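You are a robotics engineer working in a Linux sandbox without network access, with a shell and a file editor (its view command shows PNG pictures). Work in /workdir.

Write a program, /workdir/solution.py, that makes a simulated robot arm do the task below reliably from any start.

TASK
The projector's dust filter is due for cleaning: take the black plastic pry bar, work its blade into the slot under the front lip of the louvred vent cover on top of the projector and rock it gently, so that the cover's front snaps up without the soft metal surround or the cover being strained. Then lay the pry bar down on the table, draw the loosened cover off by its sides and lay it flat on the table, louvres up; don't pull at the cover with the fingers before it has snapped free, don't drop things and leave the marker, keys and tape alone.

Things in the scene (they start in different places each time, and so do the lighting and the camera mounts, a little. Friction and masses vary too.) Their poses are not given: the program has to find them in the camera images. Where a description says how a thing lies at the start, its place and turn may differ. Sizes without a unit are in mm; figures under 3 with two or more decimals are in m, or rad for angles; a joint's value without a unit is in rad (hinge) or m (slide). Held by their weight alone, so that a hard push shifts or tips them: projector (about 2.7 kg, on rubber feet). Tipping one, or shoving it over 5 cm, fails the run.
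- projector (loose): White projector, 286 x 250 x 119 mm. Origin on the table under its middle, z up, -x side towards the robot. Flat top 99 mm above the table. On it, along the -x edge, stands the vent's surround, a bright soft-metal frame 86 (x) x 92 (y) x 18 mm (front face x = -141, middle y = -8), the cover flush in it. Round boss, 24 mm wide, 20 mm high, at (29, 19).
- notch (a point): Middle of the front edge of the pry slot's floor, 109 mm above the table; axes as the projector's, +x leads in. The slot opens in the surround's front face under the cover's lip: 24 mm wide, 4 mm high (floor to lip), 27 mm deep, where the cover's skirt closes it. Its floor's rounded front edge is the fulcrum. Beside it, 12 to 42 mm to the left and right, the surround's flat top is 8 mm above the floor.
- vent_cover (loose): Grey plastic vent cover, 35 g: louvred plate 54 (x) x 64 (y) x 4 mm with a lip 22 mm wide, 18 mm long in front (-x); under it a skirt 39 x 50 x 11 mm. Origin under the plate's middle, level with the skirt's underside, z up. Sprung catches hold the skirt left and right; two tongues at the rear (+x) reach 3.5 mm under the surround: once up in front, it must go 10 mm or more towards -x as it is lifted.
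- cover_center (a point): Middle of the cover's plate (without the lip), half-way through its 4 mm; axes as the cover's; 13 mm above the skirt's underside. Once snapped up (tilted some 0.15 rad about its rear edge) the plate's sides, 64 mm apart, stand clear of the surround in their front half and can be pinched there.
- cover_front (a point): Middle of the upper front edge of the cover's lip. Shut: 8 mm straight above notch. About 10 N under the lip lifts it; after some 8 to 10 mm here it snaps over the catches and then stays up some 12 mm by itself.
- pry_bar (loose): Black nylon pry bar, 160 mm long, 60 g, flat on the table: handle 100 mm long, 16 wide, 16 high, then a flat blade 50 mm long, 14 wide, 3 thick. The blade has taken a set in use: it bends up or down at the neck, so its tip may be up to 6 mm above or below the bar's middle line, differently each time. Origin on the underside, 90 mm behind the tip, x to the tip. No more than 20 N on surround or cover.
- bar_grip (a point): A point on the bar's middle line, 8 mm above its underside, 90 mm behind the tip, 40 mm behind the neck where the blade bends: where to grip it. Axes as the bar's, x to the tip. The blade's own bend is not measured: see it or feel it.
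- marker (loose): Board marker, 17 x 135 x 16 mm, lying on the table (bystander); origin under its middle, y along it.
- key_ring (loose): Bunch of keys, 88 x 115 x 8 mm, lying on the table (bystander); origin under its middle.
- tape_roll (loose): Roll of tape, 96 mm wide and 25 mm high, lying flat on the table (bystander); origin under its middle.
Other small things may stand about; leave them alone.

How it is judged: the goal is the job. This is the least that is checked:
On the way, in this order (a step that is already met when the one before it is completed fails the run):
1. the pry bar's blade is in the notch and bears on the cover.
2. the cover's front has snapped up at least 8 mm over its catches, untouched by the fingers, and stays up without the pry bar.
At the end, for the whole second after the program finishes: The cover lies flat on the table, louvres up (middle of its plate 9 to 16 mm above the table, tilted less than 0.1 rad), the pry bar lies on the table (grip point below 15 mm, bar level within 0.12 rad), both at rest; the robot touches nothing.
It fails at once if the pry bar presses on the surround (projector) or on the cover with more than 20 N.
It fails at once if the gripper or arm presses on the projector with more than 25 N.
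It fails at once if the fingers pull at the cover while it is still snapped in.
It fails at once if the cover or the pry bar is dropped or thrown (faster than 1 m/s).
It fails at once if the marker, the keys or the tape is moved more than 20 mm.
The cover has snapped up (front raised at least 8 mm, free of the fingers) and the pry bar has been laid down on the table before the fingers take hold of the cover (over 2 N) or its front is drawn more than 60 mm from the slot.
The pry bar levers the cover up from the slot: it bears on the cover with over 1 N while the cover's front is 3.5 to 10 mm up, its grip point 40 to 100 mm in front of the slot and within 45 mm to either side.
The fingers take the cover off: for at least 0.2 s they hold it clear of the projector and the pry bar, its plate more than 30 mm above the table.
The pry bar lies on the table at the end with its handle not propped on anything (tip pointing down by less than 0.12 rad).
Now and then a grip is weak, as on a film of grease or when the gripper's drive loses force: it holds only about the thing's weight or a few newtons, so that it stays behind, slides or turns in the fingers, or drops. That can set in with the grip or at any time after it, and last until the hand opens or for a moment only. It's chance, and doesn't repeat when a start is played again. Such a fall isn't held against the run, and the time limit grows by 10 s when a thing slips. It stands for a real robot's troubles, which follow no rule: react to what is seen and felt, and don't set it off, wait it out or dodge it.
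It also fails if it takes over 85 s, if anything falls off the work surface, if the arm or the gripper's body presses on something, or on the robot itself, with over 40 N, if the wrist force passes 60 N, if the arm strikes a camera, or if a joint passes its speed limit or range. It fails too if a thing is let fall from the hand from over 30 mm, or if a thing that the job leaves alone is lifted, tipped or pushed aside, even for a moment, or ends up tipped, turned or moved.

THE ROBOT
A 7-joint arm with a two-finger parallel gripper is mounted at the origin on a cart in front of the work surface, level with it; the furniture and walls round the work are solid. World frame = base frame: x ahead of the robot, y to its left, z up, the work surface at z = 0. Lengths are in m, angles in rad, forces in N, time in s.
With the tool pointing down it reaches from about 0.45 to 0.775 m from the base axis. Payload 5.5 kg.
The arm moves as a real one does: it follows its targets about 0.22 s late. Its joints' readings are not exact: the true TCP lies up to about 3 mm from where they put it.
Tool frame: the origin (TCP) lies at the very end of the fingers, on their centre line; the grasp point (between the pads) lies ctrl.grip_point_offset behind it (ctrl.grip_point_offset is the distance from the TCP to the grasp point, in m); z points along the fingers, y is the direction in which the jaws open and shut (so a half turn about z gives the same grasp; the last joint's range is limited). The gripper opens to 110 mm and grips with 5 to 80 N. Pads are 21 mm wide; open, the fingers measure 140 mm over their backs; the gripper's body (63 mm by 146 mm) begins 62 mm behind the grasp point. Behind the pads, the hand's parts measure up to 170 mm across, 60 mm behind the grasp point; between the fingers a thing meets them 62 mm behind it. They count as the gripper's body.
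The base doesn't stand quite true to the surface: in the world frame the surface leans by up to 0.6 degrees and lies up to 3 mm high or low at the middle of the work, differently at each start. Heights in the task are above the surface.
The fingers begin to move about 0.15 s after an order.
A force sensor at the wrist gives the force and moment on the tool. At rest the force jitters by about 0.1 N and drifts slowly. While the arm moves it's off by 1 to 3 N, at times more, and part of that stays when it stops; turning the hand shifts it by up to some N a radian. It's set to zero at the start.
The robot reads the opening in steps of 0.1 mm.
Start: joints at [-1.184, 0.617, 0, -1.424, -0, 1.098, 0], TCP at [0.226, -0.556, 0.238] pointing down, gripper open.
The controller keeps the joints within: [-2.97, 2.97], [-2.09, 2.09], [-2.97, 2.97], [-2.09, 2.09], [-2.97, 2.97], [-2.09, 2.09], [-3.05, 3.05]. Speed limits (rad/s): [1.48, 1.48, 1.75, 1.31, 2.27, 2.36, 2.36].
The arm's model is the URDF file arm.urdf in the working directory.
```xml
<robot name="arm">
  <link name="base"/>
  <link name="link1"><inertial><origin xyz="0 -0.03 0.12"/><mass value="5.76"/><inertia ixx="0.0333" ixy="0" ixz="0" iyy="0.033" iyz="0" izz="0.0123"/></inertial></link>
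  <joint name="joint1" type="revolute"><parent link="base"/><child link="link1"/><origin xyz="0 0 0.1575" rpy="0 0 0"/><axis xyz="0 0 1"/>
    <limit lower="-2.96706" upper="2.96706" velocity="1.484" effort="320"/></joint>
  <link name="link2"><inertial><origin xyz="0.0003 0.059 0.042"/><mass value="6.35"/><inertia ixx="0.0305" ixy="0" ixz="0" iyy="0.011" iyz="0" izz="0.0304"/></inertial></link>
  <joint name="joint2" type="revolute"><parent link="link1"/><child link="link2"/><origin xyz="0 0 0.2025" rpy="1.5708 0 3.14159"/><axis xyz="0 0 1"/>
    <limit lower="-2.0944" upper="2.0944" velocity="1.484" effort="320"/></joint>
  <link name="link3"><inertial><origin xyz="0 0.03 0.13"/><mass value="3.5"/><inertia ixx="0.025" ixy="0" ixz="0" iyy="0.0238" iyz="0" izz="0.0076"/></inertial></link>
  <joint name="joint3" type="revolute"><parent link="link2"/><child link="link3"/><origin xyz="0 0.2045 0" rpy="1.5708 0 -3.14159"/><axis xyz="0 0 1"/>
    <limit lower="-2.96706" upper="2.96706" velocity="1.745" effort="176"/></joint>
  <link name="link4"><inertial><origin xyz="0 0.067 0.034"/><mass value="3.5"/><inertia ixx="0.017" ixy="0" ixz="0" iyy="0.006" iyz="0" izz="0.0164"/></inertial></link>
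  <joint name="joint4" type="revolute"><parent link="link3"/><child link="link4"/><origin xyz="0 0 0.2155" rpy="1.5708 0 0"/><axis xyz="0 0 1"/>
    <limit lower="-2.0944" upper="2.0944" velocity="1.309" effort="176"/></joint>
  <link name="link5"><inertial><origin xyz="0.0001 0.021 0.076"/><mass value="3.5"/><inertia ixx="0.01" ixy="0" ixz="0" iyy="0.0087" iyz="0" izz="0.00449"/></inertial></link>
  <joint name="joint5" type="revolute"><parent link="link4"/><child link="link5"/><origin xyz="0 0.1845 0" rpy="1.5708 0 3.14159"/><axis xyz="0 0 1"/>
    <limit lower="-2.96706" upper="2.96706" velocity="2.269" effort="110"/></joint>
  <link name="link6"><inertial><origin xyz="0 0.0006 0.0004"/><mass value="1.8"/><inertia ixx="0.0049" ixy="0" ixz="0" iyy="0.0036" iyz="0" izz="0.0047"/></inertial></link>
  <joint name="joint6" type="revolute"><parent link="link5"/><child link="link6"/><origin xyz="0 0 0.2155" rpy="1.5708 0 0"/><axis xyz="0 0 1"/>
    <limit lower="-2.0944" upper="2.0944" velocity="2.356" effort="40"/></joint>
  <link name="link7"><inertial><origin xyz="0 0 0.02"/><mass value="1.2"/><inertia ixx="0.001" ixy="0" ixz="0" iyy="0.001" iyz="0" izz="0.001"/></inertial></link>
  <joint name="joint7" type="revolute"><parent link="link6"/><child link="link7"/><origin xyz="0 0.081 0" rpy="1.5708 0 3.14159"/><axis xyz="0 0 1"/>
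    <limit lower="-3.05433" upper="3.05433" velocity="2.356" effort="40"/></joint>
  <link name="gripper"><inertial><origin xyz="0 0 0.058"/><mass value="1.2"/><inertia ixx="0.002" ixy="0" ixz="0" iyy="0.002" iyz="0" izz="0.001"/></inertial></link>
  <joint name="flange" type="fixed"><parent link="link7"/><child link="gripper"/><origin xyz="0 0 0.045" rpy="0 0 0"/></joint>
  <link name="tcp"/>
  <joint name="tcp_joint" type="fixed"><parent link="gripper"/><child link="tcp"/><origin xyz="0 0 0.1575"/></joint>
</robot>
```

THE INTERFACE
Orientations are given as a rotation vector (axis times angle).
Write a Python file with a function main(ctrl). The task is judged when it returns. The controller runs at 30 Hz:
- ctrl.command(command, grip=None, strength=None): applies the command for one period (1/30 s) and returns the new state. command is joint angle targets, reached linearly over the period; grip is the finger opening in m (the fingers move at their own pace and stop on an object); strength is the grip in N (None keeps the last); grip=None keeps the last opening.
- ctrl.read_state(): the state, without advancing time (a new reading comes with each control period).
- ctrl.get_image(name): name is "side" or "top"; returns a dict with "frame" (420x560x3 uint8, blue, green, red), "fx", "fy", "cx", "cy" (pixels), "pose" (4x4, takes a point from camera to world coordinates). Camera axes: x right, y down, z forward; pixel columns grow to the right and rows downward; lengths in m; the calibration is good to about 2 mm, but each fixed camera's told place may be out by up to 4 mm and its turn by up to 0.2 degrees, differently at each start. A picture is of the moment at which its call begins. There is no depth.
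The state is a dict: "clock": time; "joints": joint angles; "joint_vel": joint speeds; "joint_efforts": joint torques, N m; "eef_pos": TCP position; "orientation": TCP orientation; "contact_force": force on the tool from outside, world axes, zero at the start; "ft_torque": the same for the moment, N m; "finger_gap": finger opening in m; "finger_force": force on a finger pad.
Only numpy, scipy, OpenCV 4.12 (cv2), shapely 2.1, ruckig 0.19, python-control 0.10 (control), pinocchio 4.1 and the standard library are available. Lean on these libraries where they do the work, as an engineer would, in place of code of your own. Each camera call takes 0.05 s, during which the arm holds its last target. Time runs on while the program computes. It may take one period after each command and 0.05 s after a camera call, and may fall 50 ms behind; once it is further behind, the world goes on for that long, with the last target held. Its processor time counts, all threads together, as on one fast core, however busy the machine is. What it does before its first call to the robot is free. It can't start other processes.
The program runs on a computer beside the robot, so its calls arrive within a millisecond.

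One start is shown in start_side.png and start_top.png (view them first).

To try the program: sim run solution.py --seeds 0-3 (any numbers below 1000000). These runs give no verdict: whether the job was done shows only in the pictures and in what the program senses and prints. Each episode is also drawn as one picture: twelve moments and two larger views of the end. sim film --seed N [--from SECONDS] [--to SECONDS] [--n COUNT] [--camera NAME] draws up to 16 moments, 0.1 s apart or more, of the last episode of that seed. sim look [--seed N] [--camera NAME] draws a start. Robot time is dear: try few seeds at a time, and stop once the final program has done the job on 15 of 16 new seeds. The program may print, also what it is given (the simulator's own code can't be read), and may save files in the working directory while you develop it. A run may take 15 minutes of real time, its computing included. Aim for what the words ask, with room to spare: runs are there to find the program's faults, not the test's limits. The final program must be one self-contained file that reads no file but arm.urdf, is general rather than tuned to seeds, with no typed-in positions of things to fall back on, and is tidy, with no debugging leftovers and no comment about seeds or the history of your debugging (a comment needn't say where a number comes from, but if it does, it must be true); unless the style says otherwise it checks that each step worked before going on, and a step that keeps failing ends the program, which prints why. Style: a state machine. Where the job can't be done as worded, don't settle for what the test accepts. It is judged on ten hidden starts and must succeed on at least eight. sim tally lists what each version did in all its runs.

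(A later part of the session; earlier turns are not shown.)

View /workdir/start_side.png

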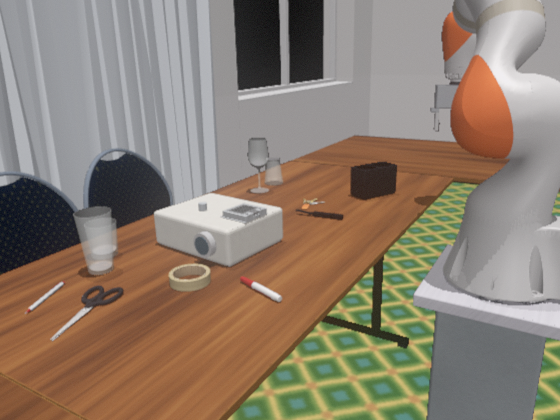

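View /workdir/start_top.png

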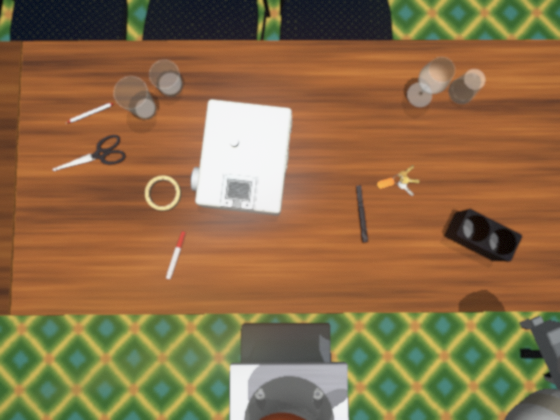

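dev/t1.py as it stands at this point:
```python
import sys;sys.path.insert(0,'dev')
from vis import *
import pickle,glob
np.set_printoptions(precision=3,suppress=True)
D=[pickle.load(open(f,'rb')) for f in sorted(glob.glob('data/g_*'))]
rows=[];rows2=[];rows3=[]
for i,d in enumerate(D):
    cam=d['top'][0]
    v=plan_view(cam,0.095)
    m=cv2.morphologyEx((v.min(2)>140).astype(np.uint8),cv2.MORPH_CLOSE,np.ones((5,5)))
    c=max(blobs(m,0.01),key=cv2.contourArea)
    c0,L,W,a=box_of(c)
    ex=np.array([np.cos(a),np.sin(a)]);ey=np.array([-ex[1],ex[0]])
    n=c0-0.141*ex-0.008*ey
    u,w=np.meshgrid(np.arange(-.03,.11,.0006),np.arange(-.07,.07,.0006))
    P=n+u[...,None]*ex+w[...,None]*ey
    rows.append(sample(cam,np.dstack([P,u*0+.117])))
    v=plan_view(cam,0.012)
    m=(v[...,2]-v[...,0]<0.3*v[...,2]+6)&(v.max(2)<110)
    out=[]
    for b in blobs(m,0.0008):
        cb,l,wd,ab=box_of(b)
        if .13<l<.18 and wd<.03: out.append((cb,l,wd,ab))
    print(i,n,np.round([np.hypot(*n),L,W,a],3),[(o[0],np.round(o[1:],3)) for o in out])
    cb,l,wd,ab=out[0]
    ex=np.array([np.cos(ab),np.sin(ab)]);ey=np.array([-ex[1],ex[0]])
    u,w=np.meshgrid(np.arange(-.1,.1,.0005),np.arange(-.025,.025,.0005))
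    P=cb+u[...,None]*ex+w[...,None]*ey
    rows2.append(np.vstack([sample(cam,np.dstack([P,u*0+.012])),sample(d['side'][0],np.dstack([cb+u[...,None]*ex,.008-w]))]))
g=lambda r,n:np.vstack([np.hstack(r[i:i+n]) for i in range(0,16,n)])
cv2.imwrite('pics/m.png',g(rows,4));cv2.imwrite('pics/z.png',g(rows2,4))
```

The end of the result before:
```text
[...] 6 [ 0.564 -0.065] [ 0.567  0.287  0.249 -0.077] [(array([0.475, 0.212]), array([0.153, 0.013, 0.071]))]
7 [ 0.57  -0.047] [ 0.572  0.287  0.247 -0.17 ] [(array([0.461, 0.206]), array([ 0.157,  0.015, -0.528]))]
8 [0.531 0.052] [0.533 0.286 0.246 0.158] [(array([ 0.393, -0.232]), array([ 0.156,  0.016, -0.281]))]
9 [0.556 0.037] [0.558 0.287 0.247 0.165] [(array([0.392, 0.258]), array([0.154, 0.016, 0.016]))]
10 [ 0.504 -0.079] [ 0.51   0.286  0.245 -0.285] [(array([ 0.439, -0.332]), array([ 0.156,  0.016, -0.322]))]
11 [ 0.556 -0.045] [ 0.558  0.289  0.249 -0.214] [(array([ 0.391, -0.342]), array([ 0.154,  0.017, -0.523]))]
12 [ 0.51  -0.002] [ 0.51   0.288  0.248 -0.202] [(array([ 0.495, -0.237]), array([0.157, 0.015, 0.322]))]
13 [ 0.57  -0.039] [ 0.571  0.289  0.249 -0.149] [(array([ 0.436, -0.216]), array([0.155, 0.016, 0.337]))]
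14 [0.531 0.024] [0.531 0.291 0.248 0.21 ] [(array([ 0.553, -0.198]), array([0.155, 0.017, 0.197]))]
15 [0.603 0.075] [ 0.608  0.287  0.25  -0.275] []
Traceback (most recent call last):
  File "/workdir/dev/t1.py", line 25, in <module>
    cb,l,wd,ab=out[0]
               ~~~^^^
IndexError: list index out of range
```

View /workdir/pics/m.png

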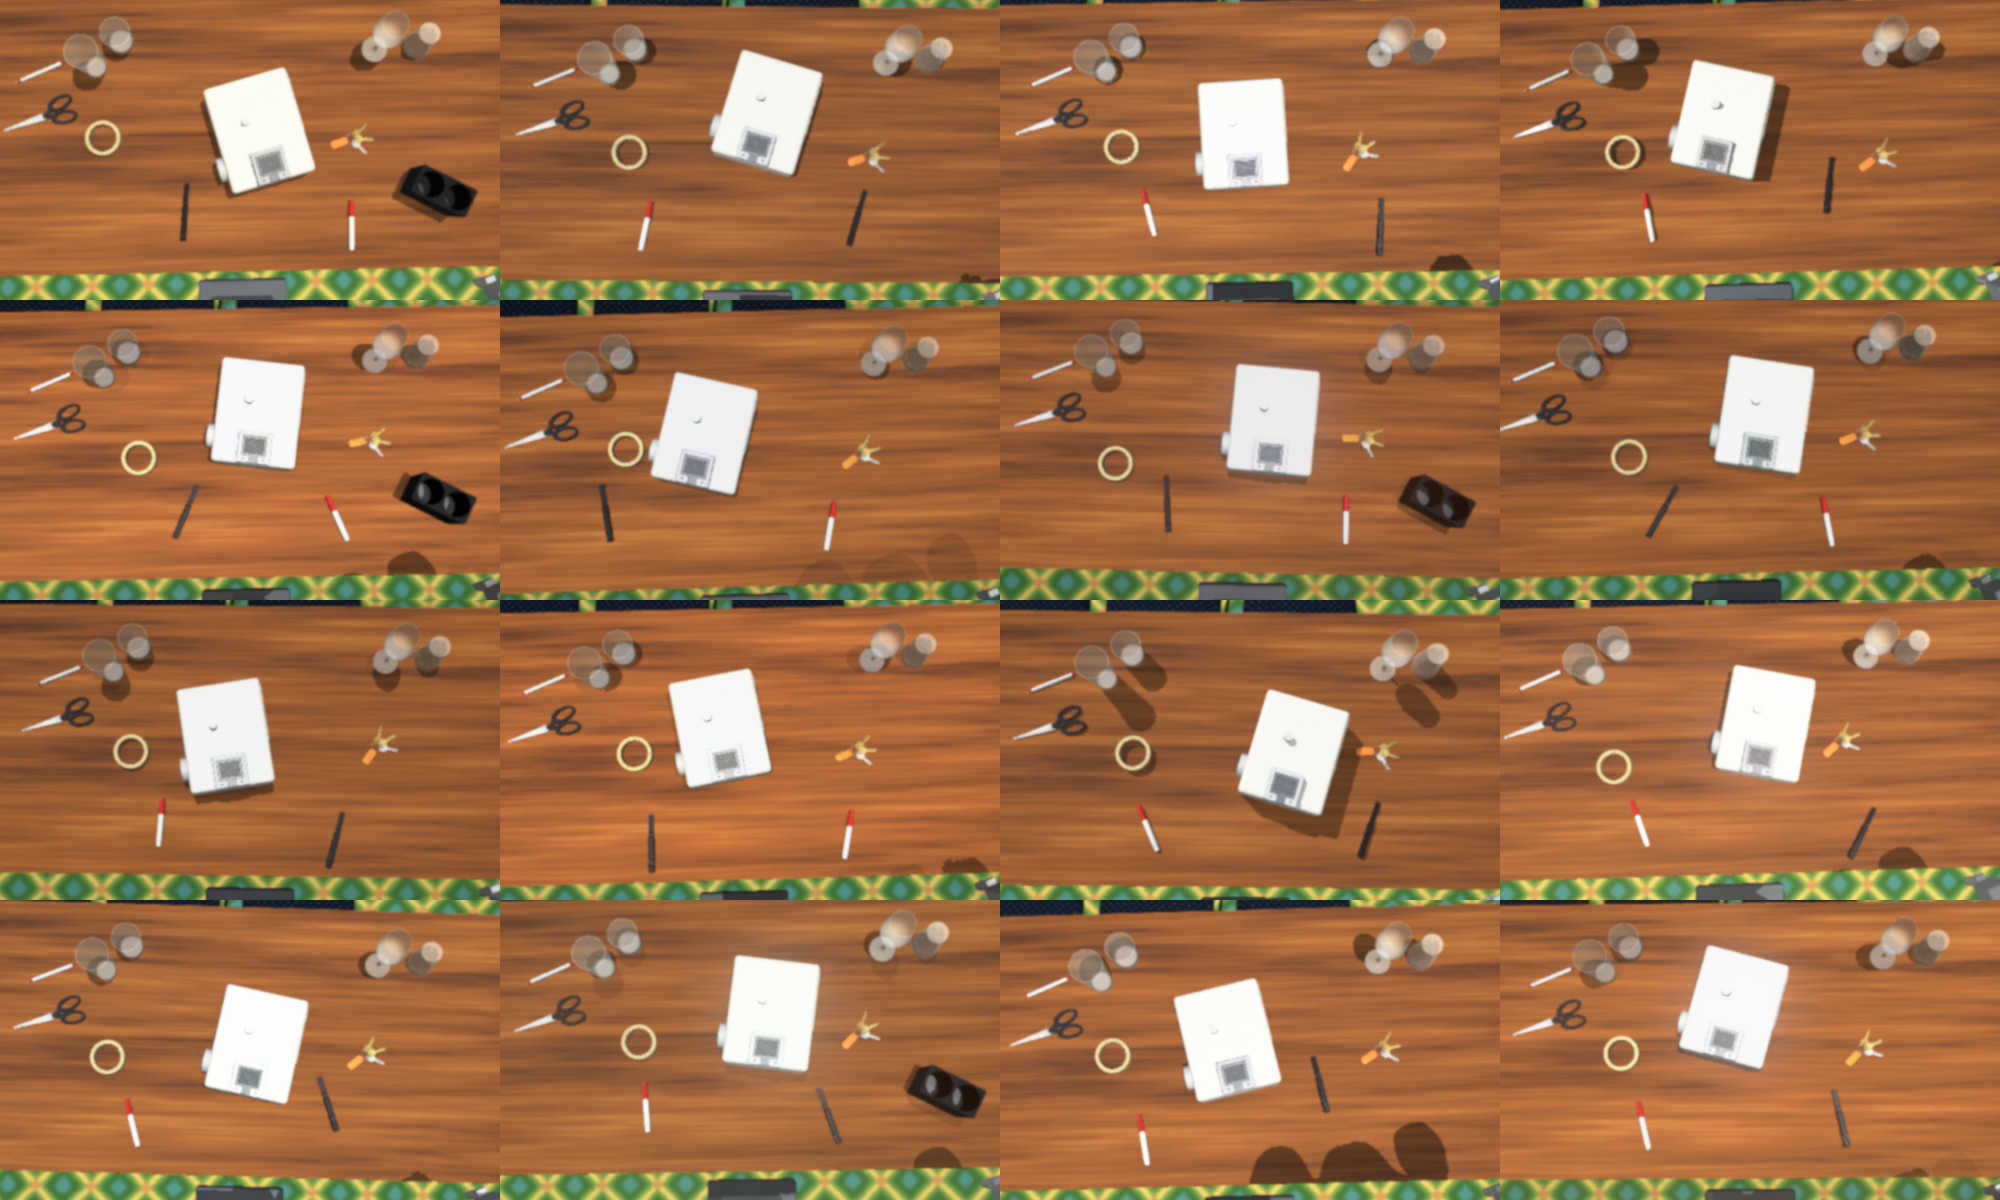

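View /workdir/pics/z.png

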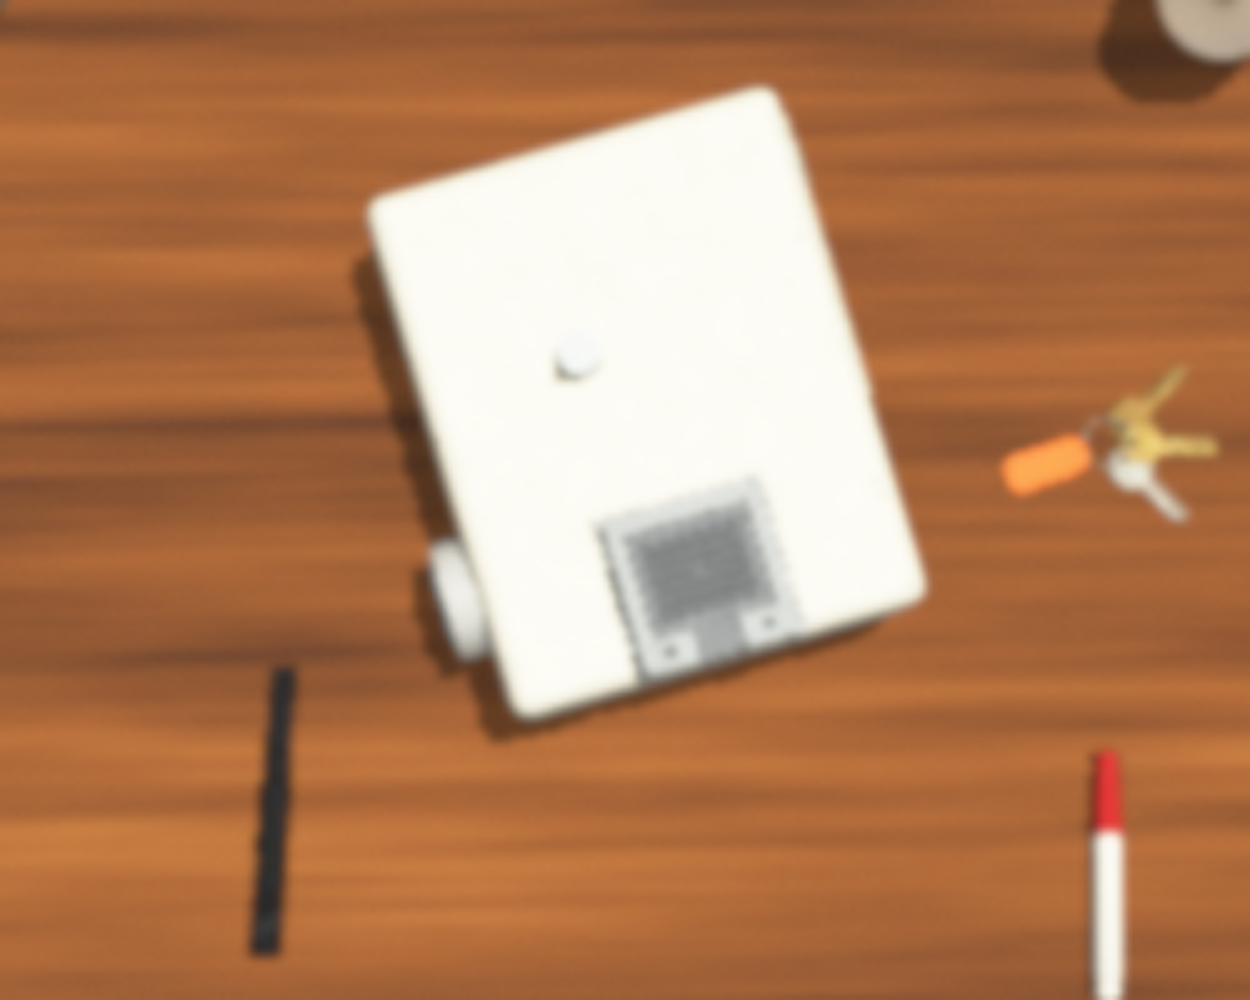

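```bash
cd /workdir; python3 - <<'E'
s=open('dev/t1.py').read()
s=s.replace("m=(v[...,2]-v[...,0]<0.3*v[...,2]+6)&(v.max(2)<110)","wood=np.median(v[::4,::4].reshape(-1,3),0);sat=lambda v:(v[...,2]-v[...,0])/(v[...,2]+v[...,0]+1);m=(sat(v)<0.65*sat(wood))&(v[...,2]<0.8*wood[2])")
open('dev/t1.py','w').write(s)
E
python3 dev/t1.py
```

View /workdir/pics/m.png

View /workdir/pics/z.png

```text
0 [ 0.524 -0.078] [0.53  0.285 0.247 0.267] [(array([0.449, 0.164]), array([ 0.157,  0.015, -0.077]))]
1 [0.605 0.001] [ 0.605  0.289  0.246 -0.298] [(array([ 0.465, -0.292]), array([ 0.159,  0.017, -0.306]))]
2 [0.523 0.003] [0.523 0.288 0.247 0.048] [(array([ 0.412, -0.366]), array([ 0.159,  0.02 , -0.053]))]
3 [0.571 0.093] [ 0.579  0.286  0.246 -0.245] [(array([ 0.528, -0.229]), array([ 0.156,  0.017, -0.133]))]
4 [ 0.591 -0.017] [ 0.591  0.287  0.247 -0.139] [(array([0.472, 0.168]), array([ 0.16 ,  0.018, -0.418]))]
5 [0.558 0.133] [ 0.574  0.286  0.246 -0.262] [(array([0.495, 0.378]), array([0.158, 0.018, 0.144]))]
6 [ 0.564 -0.065] [ 0.567  0.287  0.249 -0.077] [(array([0.475, 0.212]), array([0.157, 0.016, 0.061]))]
7 [ 0.57  -0.047] [ 0.572  0.287  0.247 -0.17 ] [(array([0.461, 0.207]), array([ 0.161,  0.017, -0.519]))]
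8 [0.531 0.052] [0.533 0.286 0.246 0.158] [(array([ 0.393, -0.232]), array([ 0.159,  0.019, -0.281]))]
9 [0.556 0.037] [0.558 0.287 0.247 0.165] [(array([0.392, 0.258]), array([0.158, 0.018, 0.   ]))]
10 [ 0.504 -0.079] [ 0.51   0.286  0.245 -0.285] [(array([ 0.439, -0.332]), array([ 0.159,  0.017, -0.33 ]))]
11 [ 0.556 -0.045] [ 0.558  0.289  0.249 -0.214] [(array([ 0.391, -0.342]), array([ 0.156,  0.019, -0.521]))]
12 [ 0.51  -0.002] [ 0.51   0.288  0.248 -0.202] [(array([ 0.495, -0.237]), array([0.159, 0.017, 0.322]))]
13 [ 0.57  -0.039] [ 0.571  0.289  0.249 -0.149] [(array([ 0.437, -0.217]), array([0.161, 0.02 , 0.311]))]
14 [0.531 0.024] [0.531 0.291 0.248 0.21 ] [(array([ 0.553, -0.199]), array([0.157, 0.019, 0.197]))]
15 [0.603 0.075] [ 0.608  0.287  0.25  -0.275] [(array([ 0.447, -0.247]), array([0.16 , 0.019, 0.203]))]
[ WARN:0@0.555] global loadsave.cpp:1063 imwrite_ Unsupported depth image for selected encoder is fallbacked to CV_8U.
```

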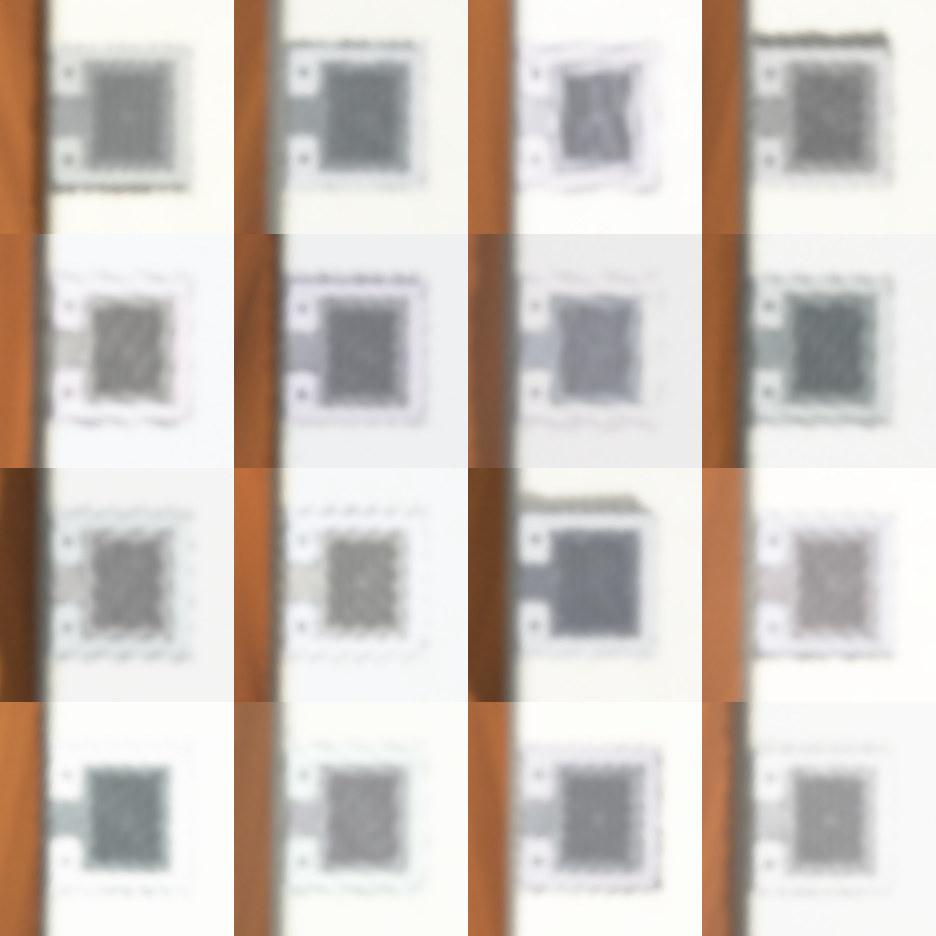

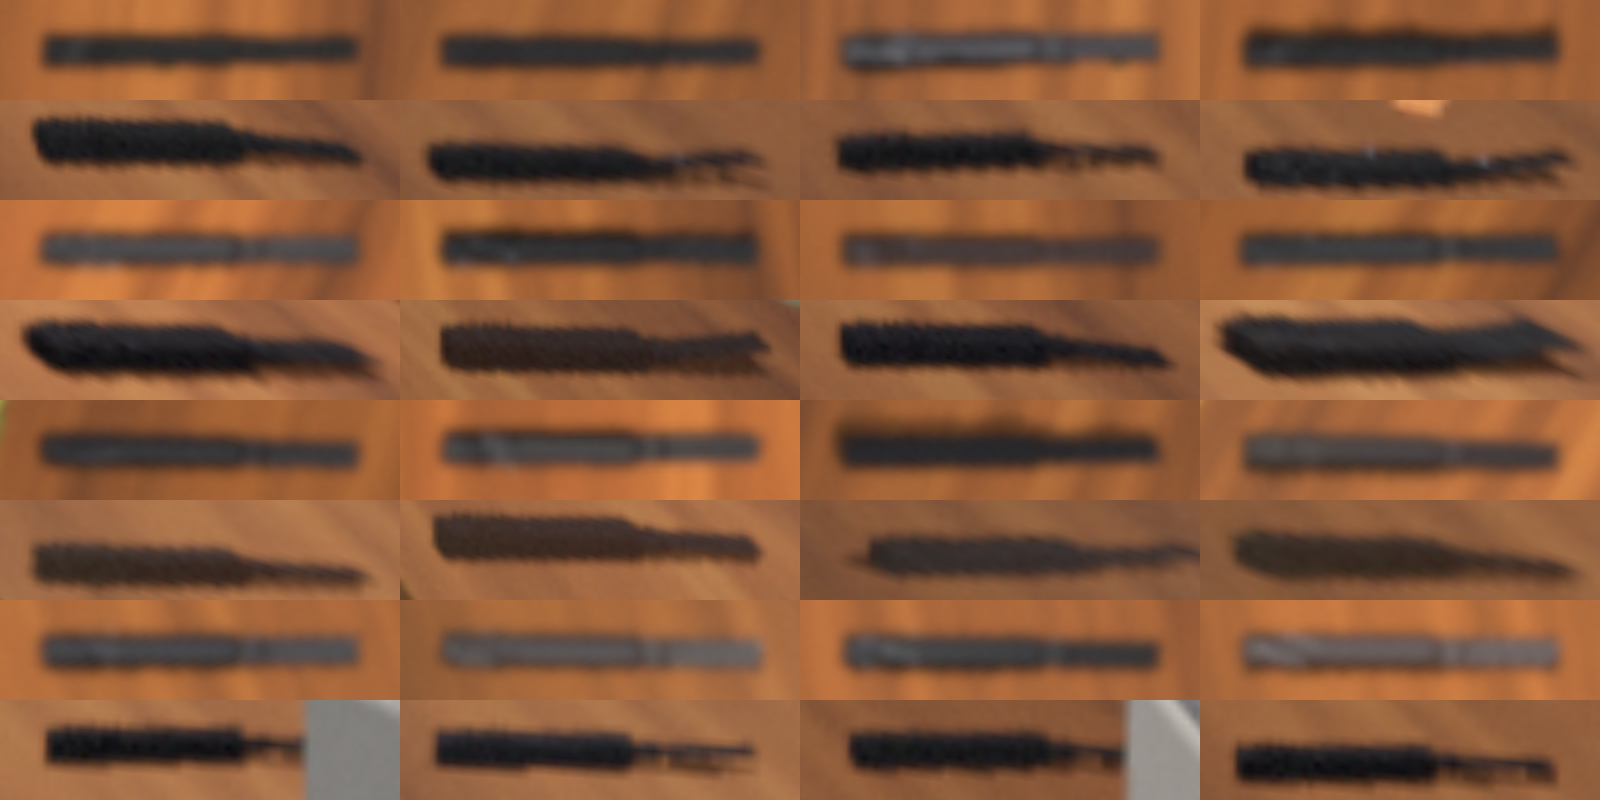

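```bash
cd /workdir; cat > dev/e1.py <<'E'
import sys;sys.path.insert(0,'/workdir/dev')
exec(open('/workdir/dev/vis.py').read())
import pickle,pinocchio as pin
from scipy.spatial.transform import Rotation as Rot
DT=1/30
def frame(p,yaw=0,pitch=0): return pin.SE3(Rot.from_euler('ZY',[yaw,pitch]).as_matrix(),np.array(p,float))
FLIP=pin.SE3(np.diag([-1.,1,-1]),np.zeros(3))
class Arm:
    def __init__(s,ctrl):
        s.m=pin.buildModelFromUrdf('arm.urdf');s.d=s.m.createData();s.f=s.m.getFrameId('tcp')
        s.c=ctrl;s.s=ctrl.read_state();s.q=np.array(s.s['joints']);s.T=s.fk(s.q);s.log=[];s.tag=''
    def fk(s,q):
        pin.framesForwardKinematics(s.m,s.d,q);return s.d.oMf[s.f]*FLIP
    def ik(s,T,q):
        q=q.copy();T=T*FLIP;i=[0,1,3,4,5,6]
        for _ in range(50):
            J=pin.computeFrameJacobian(s.m,s.d,q,s.f)[:,i];pin.framesForwardKinematics(s.m,s.d,q)
            e=pin.log6(s.d.oMf[s.f].actInv(T)).vector
            if np.abs(e).max()<1e-6:break
            dq=np.linalg.solve(J.T@J+1e-5*np.eye(6),J.T@e);q[i]+=dq/max(1,np.abs(dq).max()/.3)
        assert abs(q[3])<2.085,q
        return q
    def cmd(s,q,**k):
        s.q=q;s.T=s.fk(q);s.s=s.c.command(q,**k)
        s.log.append(dict(s.s,cmd=s.T.homogeneous.copy(),meas=s.fk(np.array(s.s['joints'])).homogeneous.copy(),tag=s.tag))
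    def step(s,T): s.cmd(s.ik(T,s.q))
    def hold(s,t,**k):
        for _ in range(round(t/DT)):s.cmd(s.q,**k)
    def jmove(s,T,t):
        q0=s.q;q1=s.ik(T,q0)
        for u in np.linspace(0,1,round(t/DT)+1)[1:]: s.cmd(q0+(q1-q0)*u**3*(10-15*u+6*u*u))
    def move(s,T,t):
        A=s.T.copy();w=pin.log3(A.rotation.T@T.rotation)
        for u in np.linspace(0,1,round(t/DT)+1)[1:]:
            u=u**3*(10-15*u+6*u*u);s.step(pin.SE3(A.rotation@pin.exp3(w*u),A.translation+u*(T.translation-A.translation)))
    def meas(s): return s.fk(np.array(s.s['joints']))
    def touch(s,d,v,dist,F=2.5,tag=''):
        s.tag=tag;s.hold(.6);f0=np.mean([l['contact_force'] for l in s.log[-5:]],0);d=np.array(d,float);A=s.T.copy()
        for k in range(int(dist/v/DT)):
            s.step(pin.SE3(A.rotation,A.translation+d*v*DT*k))
            if -(s.s['contact_force']-f0)@d>F:break
        else: print('no touch',tag)
        M=s.meas();s.hold(.6);s.move(pin.SE3(A.rotation,M.translation-d*.002),1.);s.hold(.3);s.tag=''
        print(tag,M.translation);return M
def main(ctrl):
    a=Arm(ctrl)
    try: run(ctrl,a)
    finally: pickle.dump(a.log,open('/workdir/dev/log.pkl','wb'))
def run(ctrl,a):
    cam=ctrl.get_image('top')
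    v=plan_view(cam,0.095)
    m=cv2.morphologyEx((v.min(2)>140).astype(np.uint8),cv2.MORPH_CLOSE,np.ones((5,5)))
    c0,L,W,ya=box_of(max(blobs(m,0.01),key=cv2.contourArea))
    N=frame([*c0,0],ya)*frame([-.141,-.008,.109])
    v=plan_view(cam,0.012)
    wood=np.median(v[::4,::4].reshape(-1,3),0);sat=lambda v:(v[...,2]-v[...,0])/(v[...,2]+v[...,0]+1);m=(sat(v)<0.65*sat(wood))&(v[...,2]<0.8*wood[2])
    cb,l,wd,ab=[o for o in map(box_of,blobs(m,.0008)) if .13<o[1]<.18 and o[2]<.03][0]
    B=frame([*cb,0],ab)*frame([-.01,0,0]);lean=.45
    print(N,B)
    a.hold(.1,grip=.045)
    a.jmove(B*frame([0,0,.2],0,lean),3);a.move(B*frame([0,0,.016],0,lean),1.5)
    M=a.touch([0,0,-1],.005,.025,tag='table')
    zt=M.translation[2]-.0105*np.sin(lean)
    a.move(B*frame([0,0,M.translation[2]+.001],0,lean),.3);a.tag='grip'
    a.hold(1.2,grip=0,strength=70);print(a.s['finger_gap'],a.s['finger_force']);a.tag=''
    tip=a.meas().actInv(B*frame([.09,0,zt+.008]));ti=tip.inverse()
    a.move(B*frame([.09,0,zt+.025],0,.2)*ti,1.2)
    M=a.touch([0,0,-1],.008,.035,tag='bend')
    b=zt+.0015-(M*tip).translation[2];print('bend',b)
    tip=tip*frame([0,0,b],0,-b/.05);ti=tip.inverse()
    a.move(B*frame([.06,0,.16])*ti,1.5)
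    a.jmove(N*frame([.012,.027,.04],0,.06)*ti,2);a.move(N*frame([.012,.027,.02],0,.06)*ti,.7)
    M=a.touch([0,0,-1],.005,.025,tag='top');p=N.actInv(M*tip).translation;print(p);N=N*frame([0,0,p[2]-.0095])
    a.move(N*frame([.016,.068,.014])*ti,1);a.move(N*frame([.016,.068,.002])*ti,.6)
    M=a.touch(-N.rotation[:,1],.008,.03,tag='side');p=N.actInv(M*tip).translation;print(p);N=N*frame([0,p[1]-.053,0])
    a.move(N*frame([-.012,.06,.002])*ti,.8);a.move(N*frame([-.012,.027,.002])*ti,.8)
    M=a.touch(N.rotation[:,0],.005,.025,tag='front');p=N.actInv(M*tip).translation;print(p);N=N*frame([p[0],0,0])
    a.move(N*frame([-.003,0,.002])*ti,.8)
    M=a.touch(N.rotation[:,0],.006,.035,F=4,tag='in');p=N.actInv(M*tip).translation;print(p)
    pickle.dump((N.homogeneous,tip.homogeneous),open('/workdir/dev/N.pkl','wb'))
E
cat > dev/plot.py <<'E'
import pickle,sys,numpy as np,matplotlib;matplotlib.use('Agg');import matplotlib.pyplot as P
L=pickle.load(open(sys.argv[1],'rb'))
if len(sys.argv)>2: L=[l for l in L if float(sys.argv[2])<=l['clock']<=float(sys.argv[3])]
t=np.array([l['clock'] for l in L]);g=lambda k:np.array([l[k] for l in L])
f,ax=P.subplots(5,1,figsize=(19,13),sharex=True)
ax[0].plot(t,g('contact_force'));ax[0].legend('xyz');ax[1].plot(t,g('ft_torque'))
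ax[2].plot(t,np.clip(1e3*(g('cmd')-g('meas'))[:,:3,3],-4,4));ax[3].plot(t,g('meas')[:,:3,3]-g('meas')[-1,:3,3]);ax[4].plot(t,g('finger_gap')*1e3);ax[4].plot(t,g('finger_force'))
for i in range(1,len(L)):
    if L[i]['tag']!=L[i-1]['tag']:
        for a in ax:a.axvline(t[i],c='k',lw=.4)
        ax[0].text(t[i],ax[0].get_ylim()[1],L[i]['tag'],rotation=45)
for a in ax:a.grid()
P.tight_layout();P.savefig('pics/plot.png',dpi=90)
E
time sim run dev/e1.py --seeds 0; python3 dev/plot.py dev/log.pkl
```

View /workdir/pics/plot.png

```text
seed 0: ran (52.42 s)
  peaks (forces smoothed over 0.04 s; joint_speed as a share of its limit): {'wrist_N': 22.27, 'joint_speed': 0.32}
  printed:
      R =
     0.955779  0.294086         0
    -0.294086  0.955779         0
            0         0         1
      p =   0.605472 0.00148473      0.109
       R =
     0.953583  0.301131         0
    -0.301131  0.953583         0
            0         0         1
      p =  0.455253 -0.288659         0
    
    table [ 0.45525158 -0.28865961  0.00441741]
    0.015510000000000001 69.98199820518494
    bend [ 0.45649754 -0.289058    0.01117375]
    bend 0.005746031799862722
    top [0.53881611 0.05024422 0.12707172]
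    [0.01199276 0.02700465 0.01039324]
    side [0.54738478 0.06553128 0.11414087]
    [0.01598532 0.04414217 0.00198651]
    front [0.52756732 0.04442926 0.11414586]
    [0.00324967 0.02699681 0.00197774]
    in [0.54618728 0.01045626 0.114169  ]
    [2.77866091e-02 6.78310063e-06 1.96429155e-03]
seed 0 drawn, picture: /workdir/pics/film_17_0.png
1 run

real	0m32.011s
user	0m0.027s
sys	0m0.008s
```

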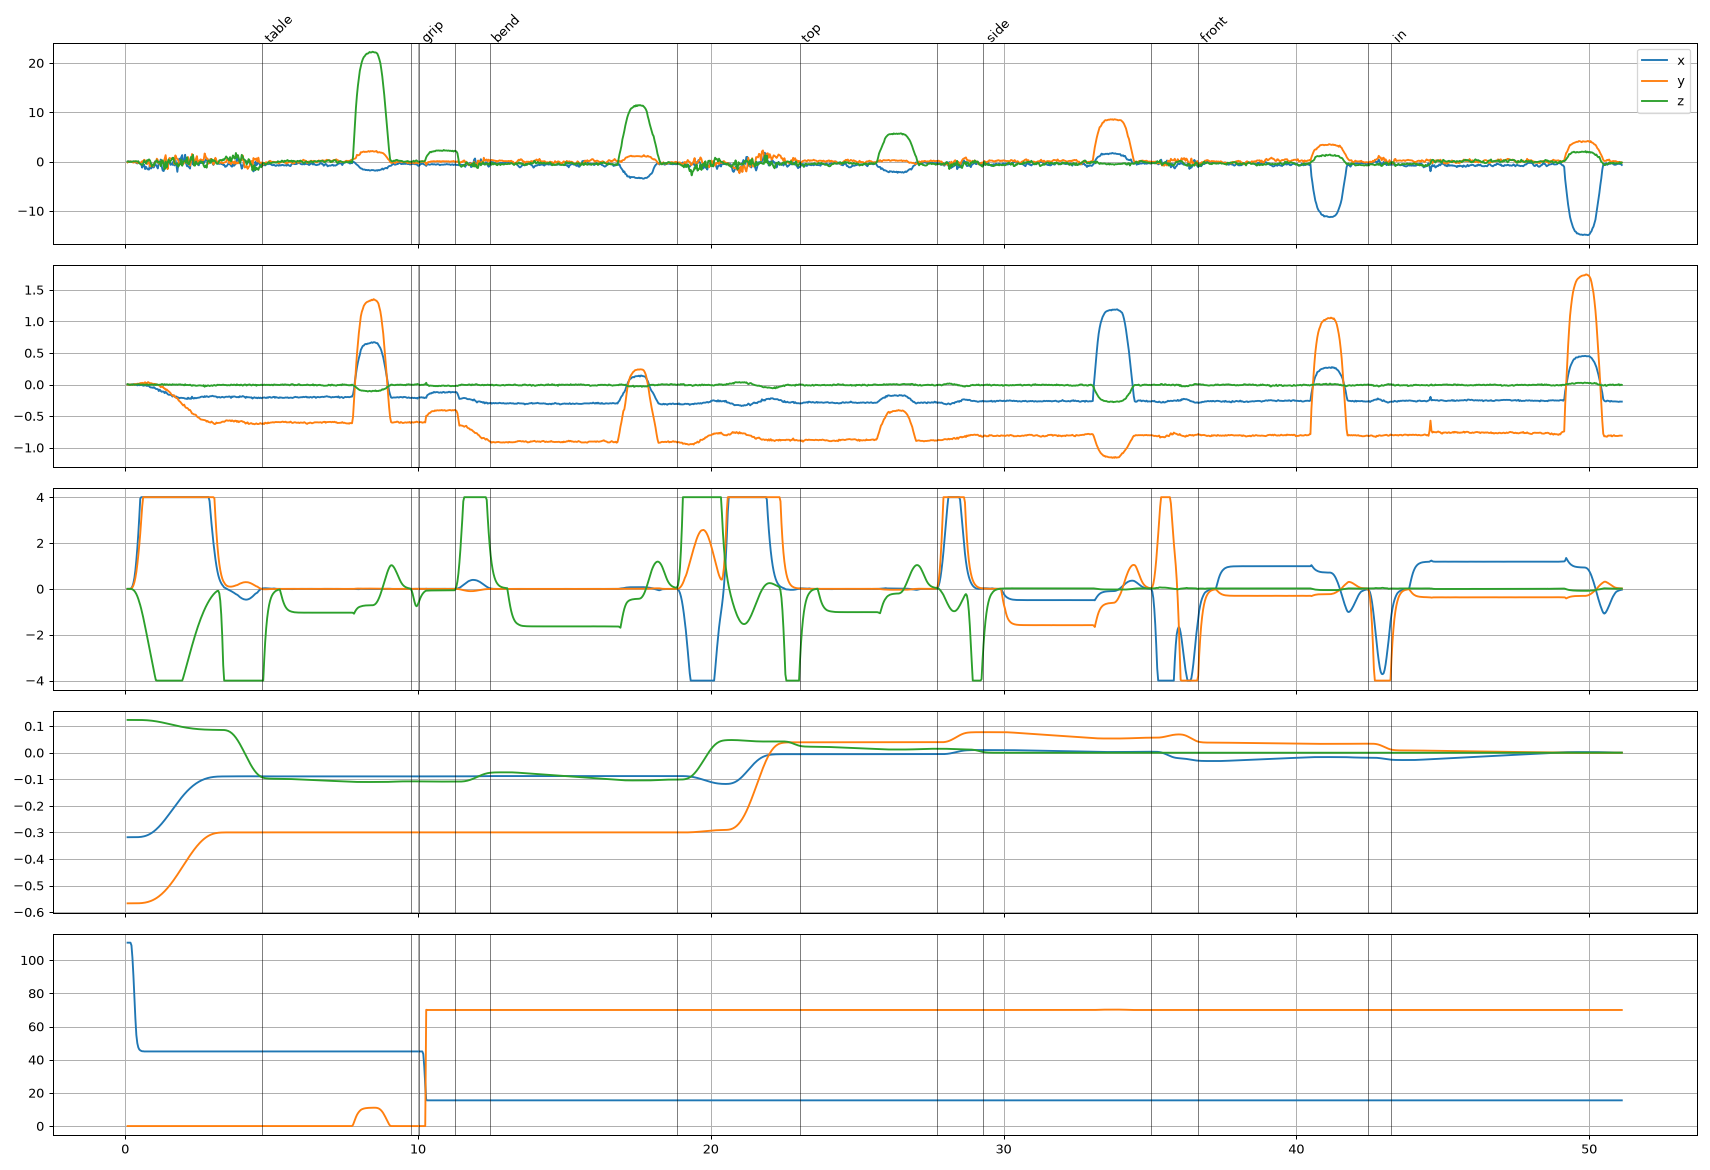

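View /workdir/pics/film_17_0.png

```bash
cd /workdir; cat > dev/a1.py <<'E'
import pickle,numpy as np
np.set_printoptions(precision=3,suppress=True,linewidth=150)
L=pickle.load(open('dev/log.pkl','rb'));g=lambda k:np.array([l[k] for l in L])
t=g('clock');F=g('contact_force');T=g('ft_torque');M=g('meas');C=g('cmd')
N,tip=pickle.load(open('dev/N.pkl','rb'))
# impulse response
dc=np.diff(C[:,2,3]);dm=np.diff(M[:,2,3]);K=20
A=np.array([dc[i-K+1:i+1][::-1] for i in range(K,len(dc))]);print(np.linalg.lstsq(A,dm[K:],rcond=None)[0])
i0=np.searchsorted(t,5.2);print(1e3*(C[i0:i0+16,2,3]-C[i0,2,3]),1e3*(M[i0:i0+16,2,3]-C[i0,2,3]))
# sensor origin
for a,b,name in((7,8.4,'table'),(16,17.6,'bend'),(25,26.4,'top'),(32,33.7,'side'),(39.5,41.1,'front')):
    i=np.searchsorted(t,a);j=np.searchsorted(t,b)
    dF=F[j-3:j+3].mean(0)-F[i-15:i+10].mean(0);dT=T[j-3:j+3].mean(0)-T[i-15:i+10].mean(0)
    p=M[j]@(tip[:,3] if name!='table' else [0,0,0,1])
    r=[]
    for h in(.1475,.1575,.1675):
        o=M[j]@[0,0,h,1];r.append(M[j,:3,:3].T@(dT-np.cross((p-o)[:3],dF)))
    print(name,dF,r,'sd',F[i-15:i+10].std(0),T[i-15:i+10].std(0))
    k=i+np.argmax(np.linalg.norm(F[i:j]-F[i-15:i+10].mean(0),axis=1)>1.5)
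    print(np.linalg.norm(F[k-3:k+8]-F[i-15:i+10].mean(0),axis=1),1e3*np.linalg.norm(M[k-3:k+8,:3,3]-M[k-3,:3,3],axis=1))
# gravity torque
idx=[0,140,200,290,390,450,700,750,900,1130]
for i in idx: print(t[i].round(1),M[i,:3,:3].T@T[i],M[i,2,:3],F[i])
E
python3 dev/a1.py; python3 dev/plot.py dev/log.pkl 42 49; sim film --seed 0 --from 9 --to 50 --n 4 --camera side
```

View /workdir/pics/plot.png

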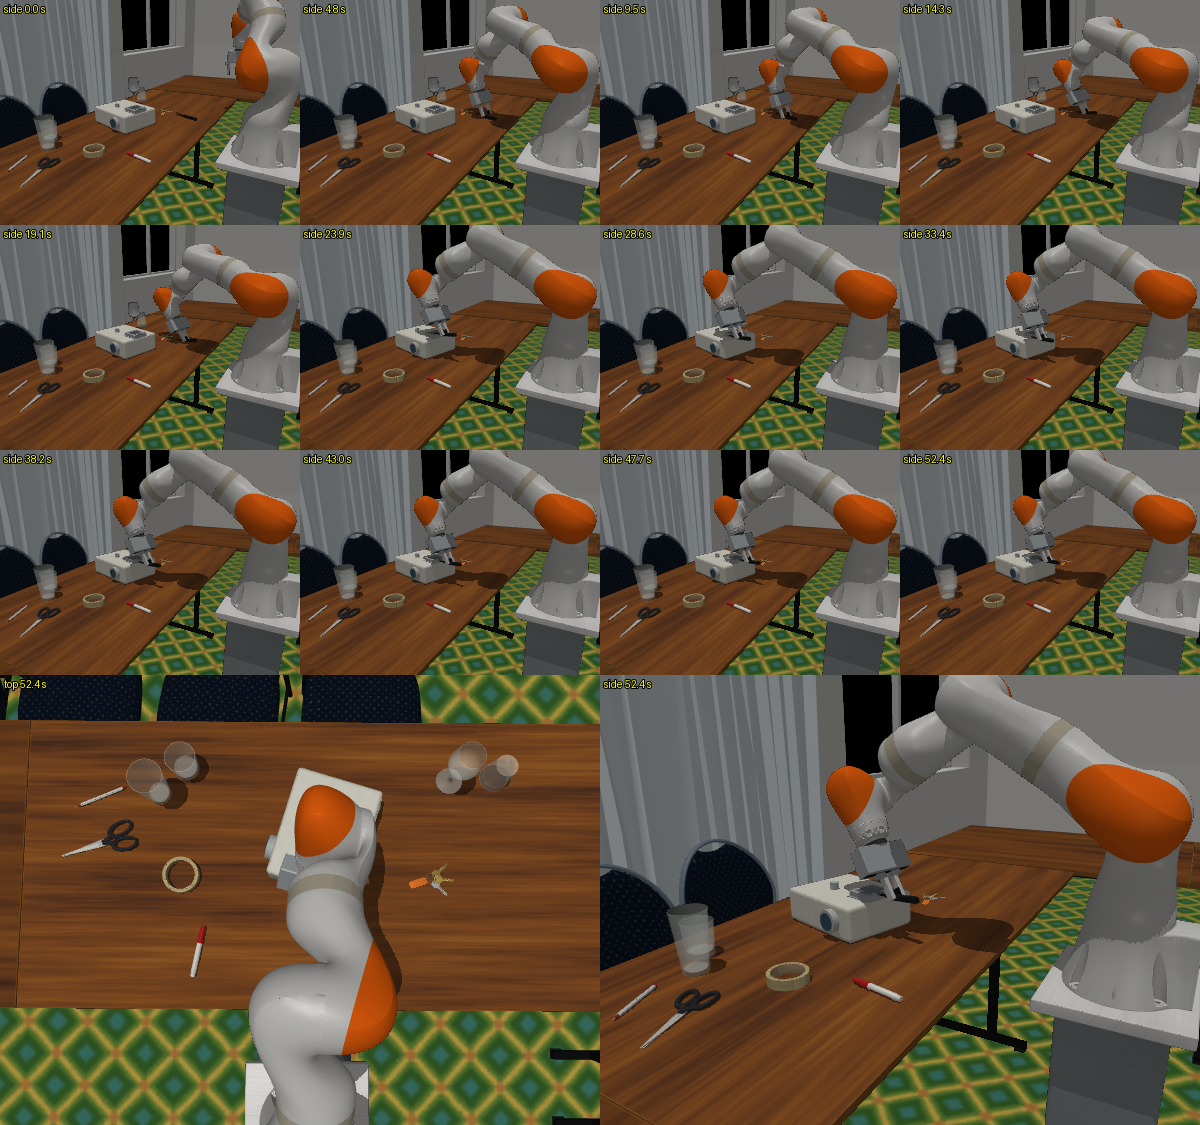

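```text
[-0.001  0.02   0.084  0.138  0.151  0.131  0.104  0.093  0.072  0.052  0.043  0.025  0.026  0.015  0.017  0.008  0.01  -0.007 -0.018  0.039]
[ 0.     0.     0.    -0.167 -0.333 -0.5   -0.667 -0.833 -1.    -1.167 -1.333 -1.5   -1.667 -1.833 -2.    -2.167] [ 0.046  0.034  0.025  0.019  0.011 -0.007 -0.052 -0.117 -0.206 -0.311 -0.433 -0.565 -0.707 -0.856 -1.008 -1.164]
table [-1.099  1.912 22.096] [array([0.033, 0.466, 0.02 ]), array([0.018, 0.355, 0.02 ]), array([0.003, 0.244, 0.02 ])] sd [0.176 0.157 0.139] [0.006 0.006 0.005]
[ 0.632  0.414  1.125  4.38   7.627 10.862 13.372 15.323 16.912 18.426 19.37 ] [0.    0.167 0.329 0.454 0.541 0.613 0.668 0.712 0.74  0.76  0.773]
bend [-2.951  1.057 11.864] [array([0.055, 0.83 , 0.018]), array([0.054, 0.733, 0.018]), array([0.053, 0.636, 0.018])] sd [0.314 0.278 0.15 ] [0.006 0.008 0.006]
[0.329 0.204 0.922 1.933 2.822 3.766 5.128 6.041 6.9   8.073 8.938] [0.    0.267 0.528 0.774 1.008 1.24  1.468 1.67  1.84  1.967 2.064]
top [-1.411  0.15   6.052] [array([-0.002,  0.321,  0.012]), array([0.001, 0.274, 0.012]), array([0.003, 0.228, 0.012])] sd [0.217 0.208 0.181] [0.005 0.008 0.005]
[0.296 0.453 1.263 2.083 2.592 3.081 3.551 4.051 4.495 5.131 5.477] [0.    0.165 0.322 0.471 0.617 0.763 0.902 1.031 1.134 1.215 1.276]
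side [ 2.119  8.385 -0.182] [array([ 0.522,  0.033, -0.099]), array([ 0.435,  0.03 , -0.099]), array([ 0.349,  0.027, -0.099])] sd [0.143 0.124 0.151] [0.005 0.006 0.005]
[0.438 0.344 1.436 2.771 3.784 4.817 5.631 6.285 6.991 7.191 7.607] [0.    0.27  0.519 0.724 0.916 1.104 1.272 1.409 1.516 1.6   1.661]
front [-10.508   3.087   1.712] [array([-0.036,  0.551,  0.005]), array([-0.035,  0.449,  0.005]), array([-0.033,  0.348,  0.005])] sd [0.183 0.201 0.161] [0.005 0.005 0.007]
[0.136 0.06  0.279 2.359 3.774 5.335 6.589 7.679 8.278 9.12  9.579] [0.    0.167 0.334 0.452 0.514 0.573 0.625 0.663 0.693 0.717 0.737]
0.1 [0.001 0.001 0.004] [0.002 0.    1.   ] [-0.071 -0.154  0.034]
4.8 [-0.005 -0.659 -0.003] [-0.435  0.     0.9  ] [-0.678 -0.541 -0.296]
6.8 [ 0.001 -0.629 -0.014] [-0.435 -0.     0.9  ] [-0.483  0.281  0.17 ]
9.8 [-0.017 -0.645 -0.01 ] [-0.435 -0.     0.9  ] [-0.569 -0.314 -0.02 ]
13.1 [-0.005 -0.968 -0.009] [-0.605  0.     0.796] [-0.13   0.138 -0.42 ]
15.1 [-0.012 -0.948 -0.014] [-0.605  0.     0.796] [-0.8    0.157 -0.255]
23.4 [ 0.002 -0.921 -0.021] [-0.585 -0.     0.811] [-0.701  0.278 -0.48 ]
25.1 [-0.009 -0.941 -0.012] [-0.585 -0.     0.811] [-0.594  0.184 -0.803]
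30.1 [-0.007 -0.851 -0.012] [-0.535 -0.     0.845] [-0.387  0.128 -0.657]
37.8 [-0.025 -0.849 -0.019] [-0.535 -0.     0.845] [-0.444 -0.379 -0.166]
picture: /workdir/pics/part_0_0.png
```

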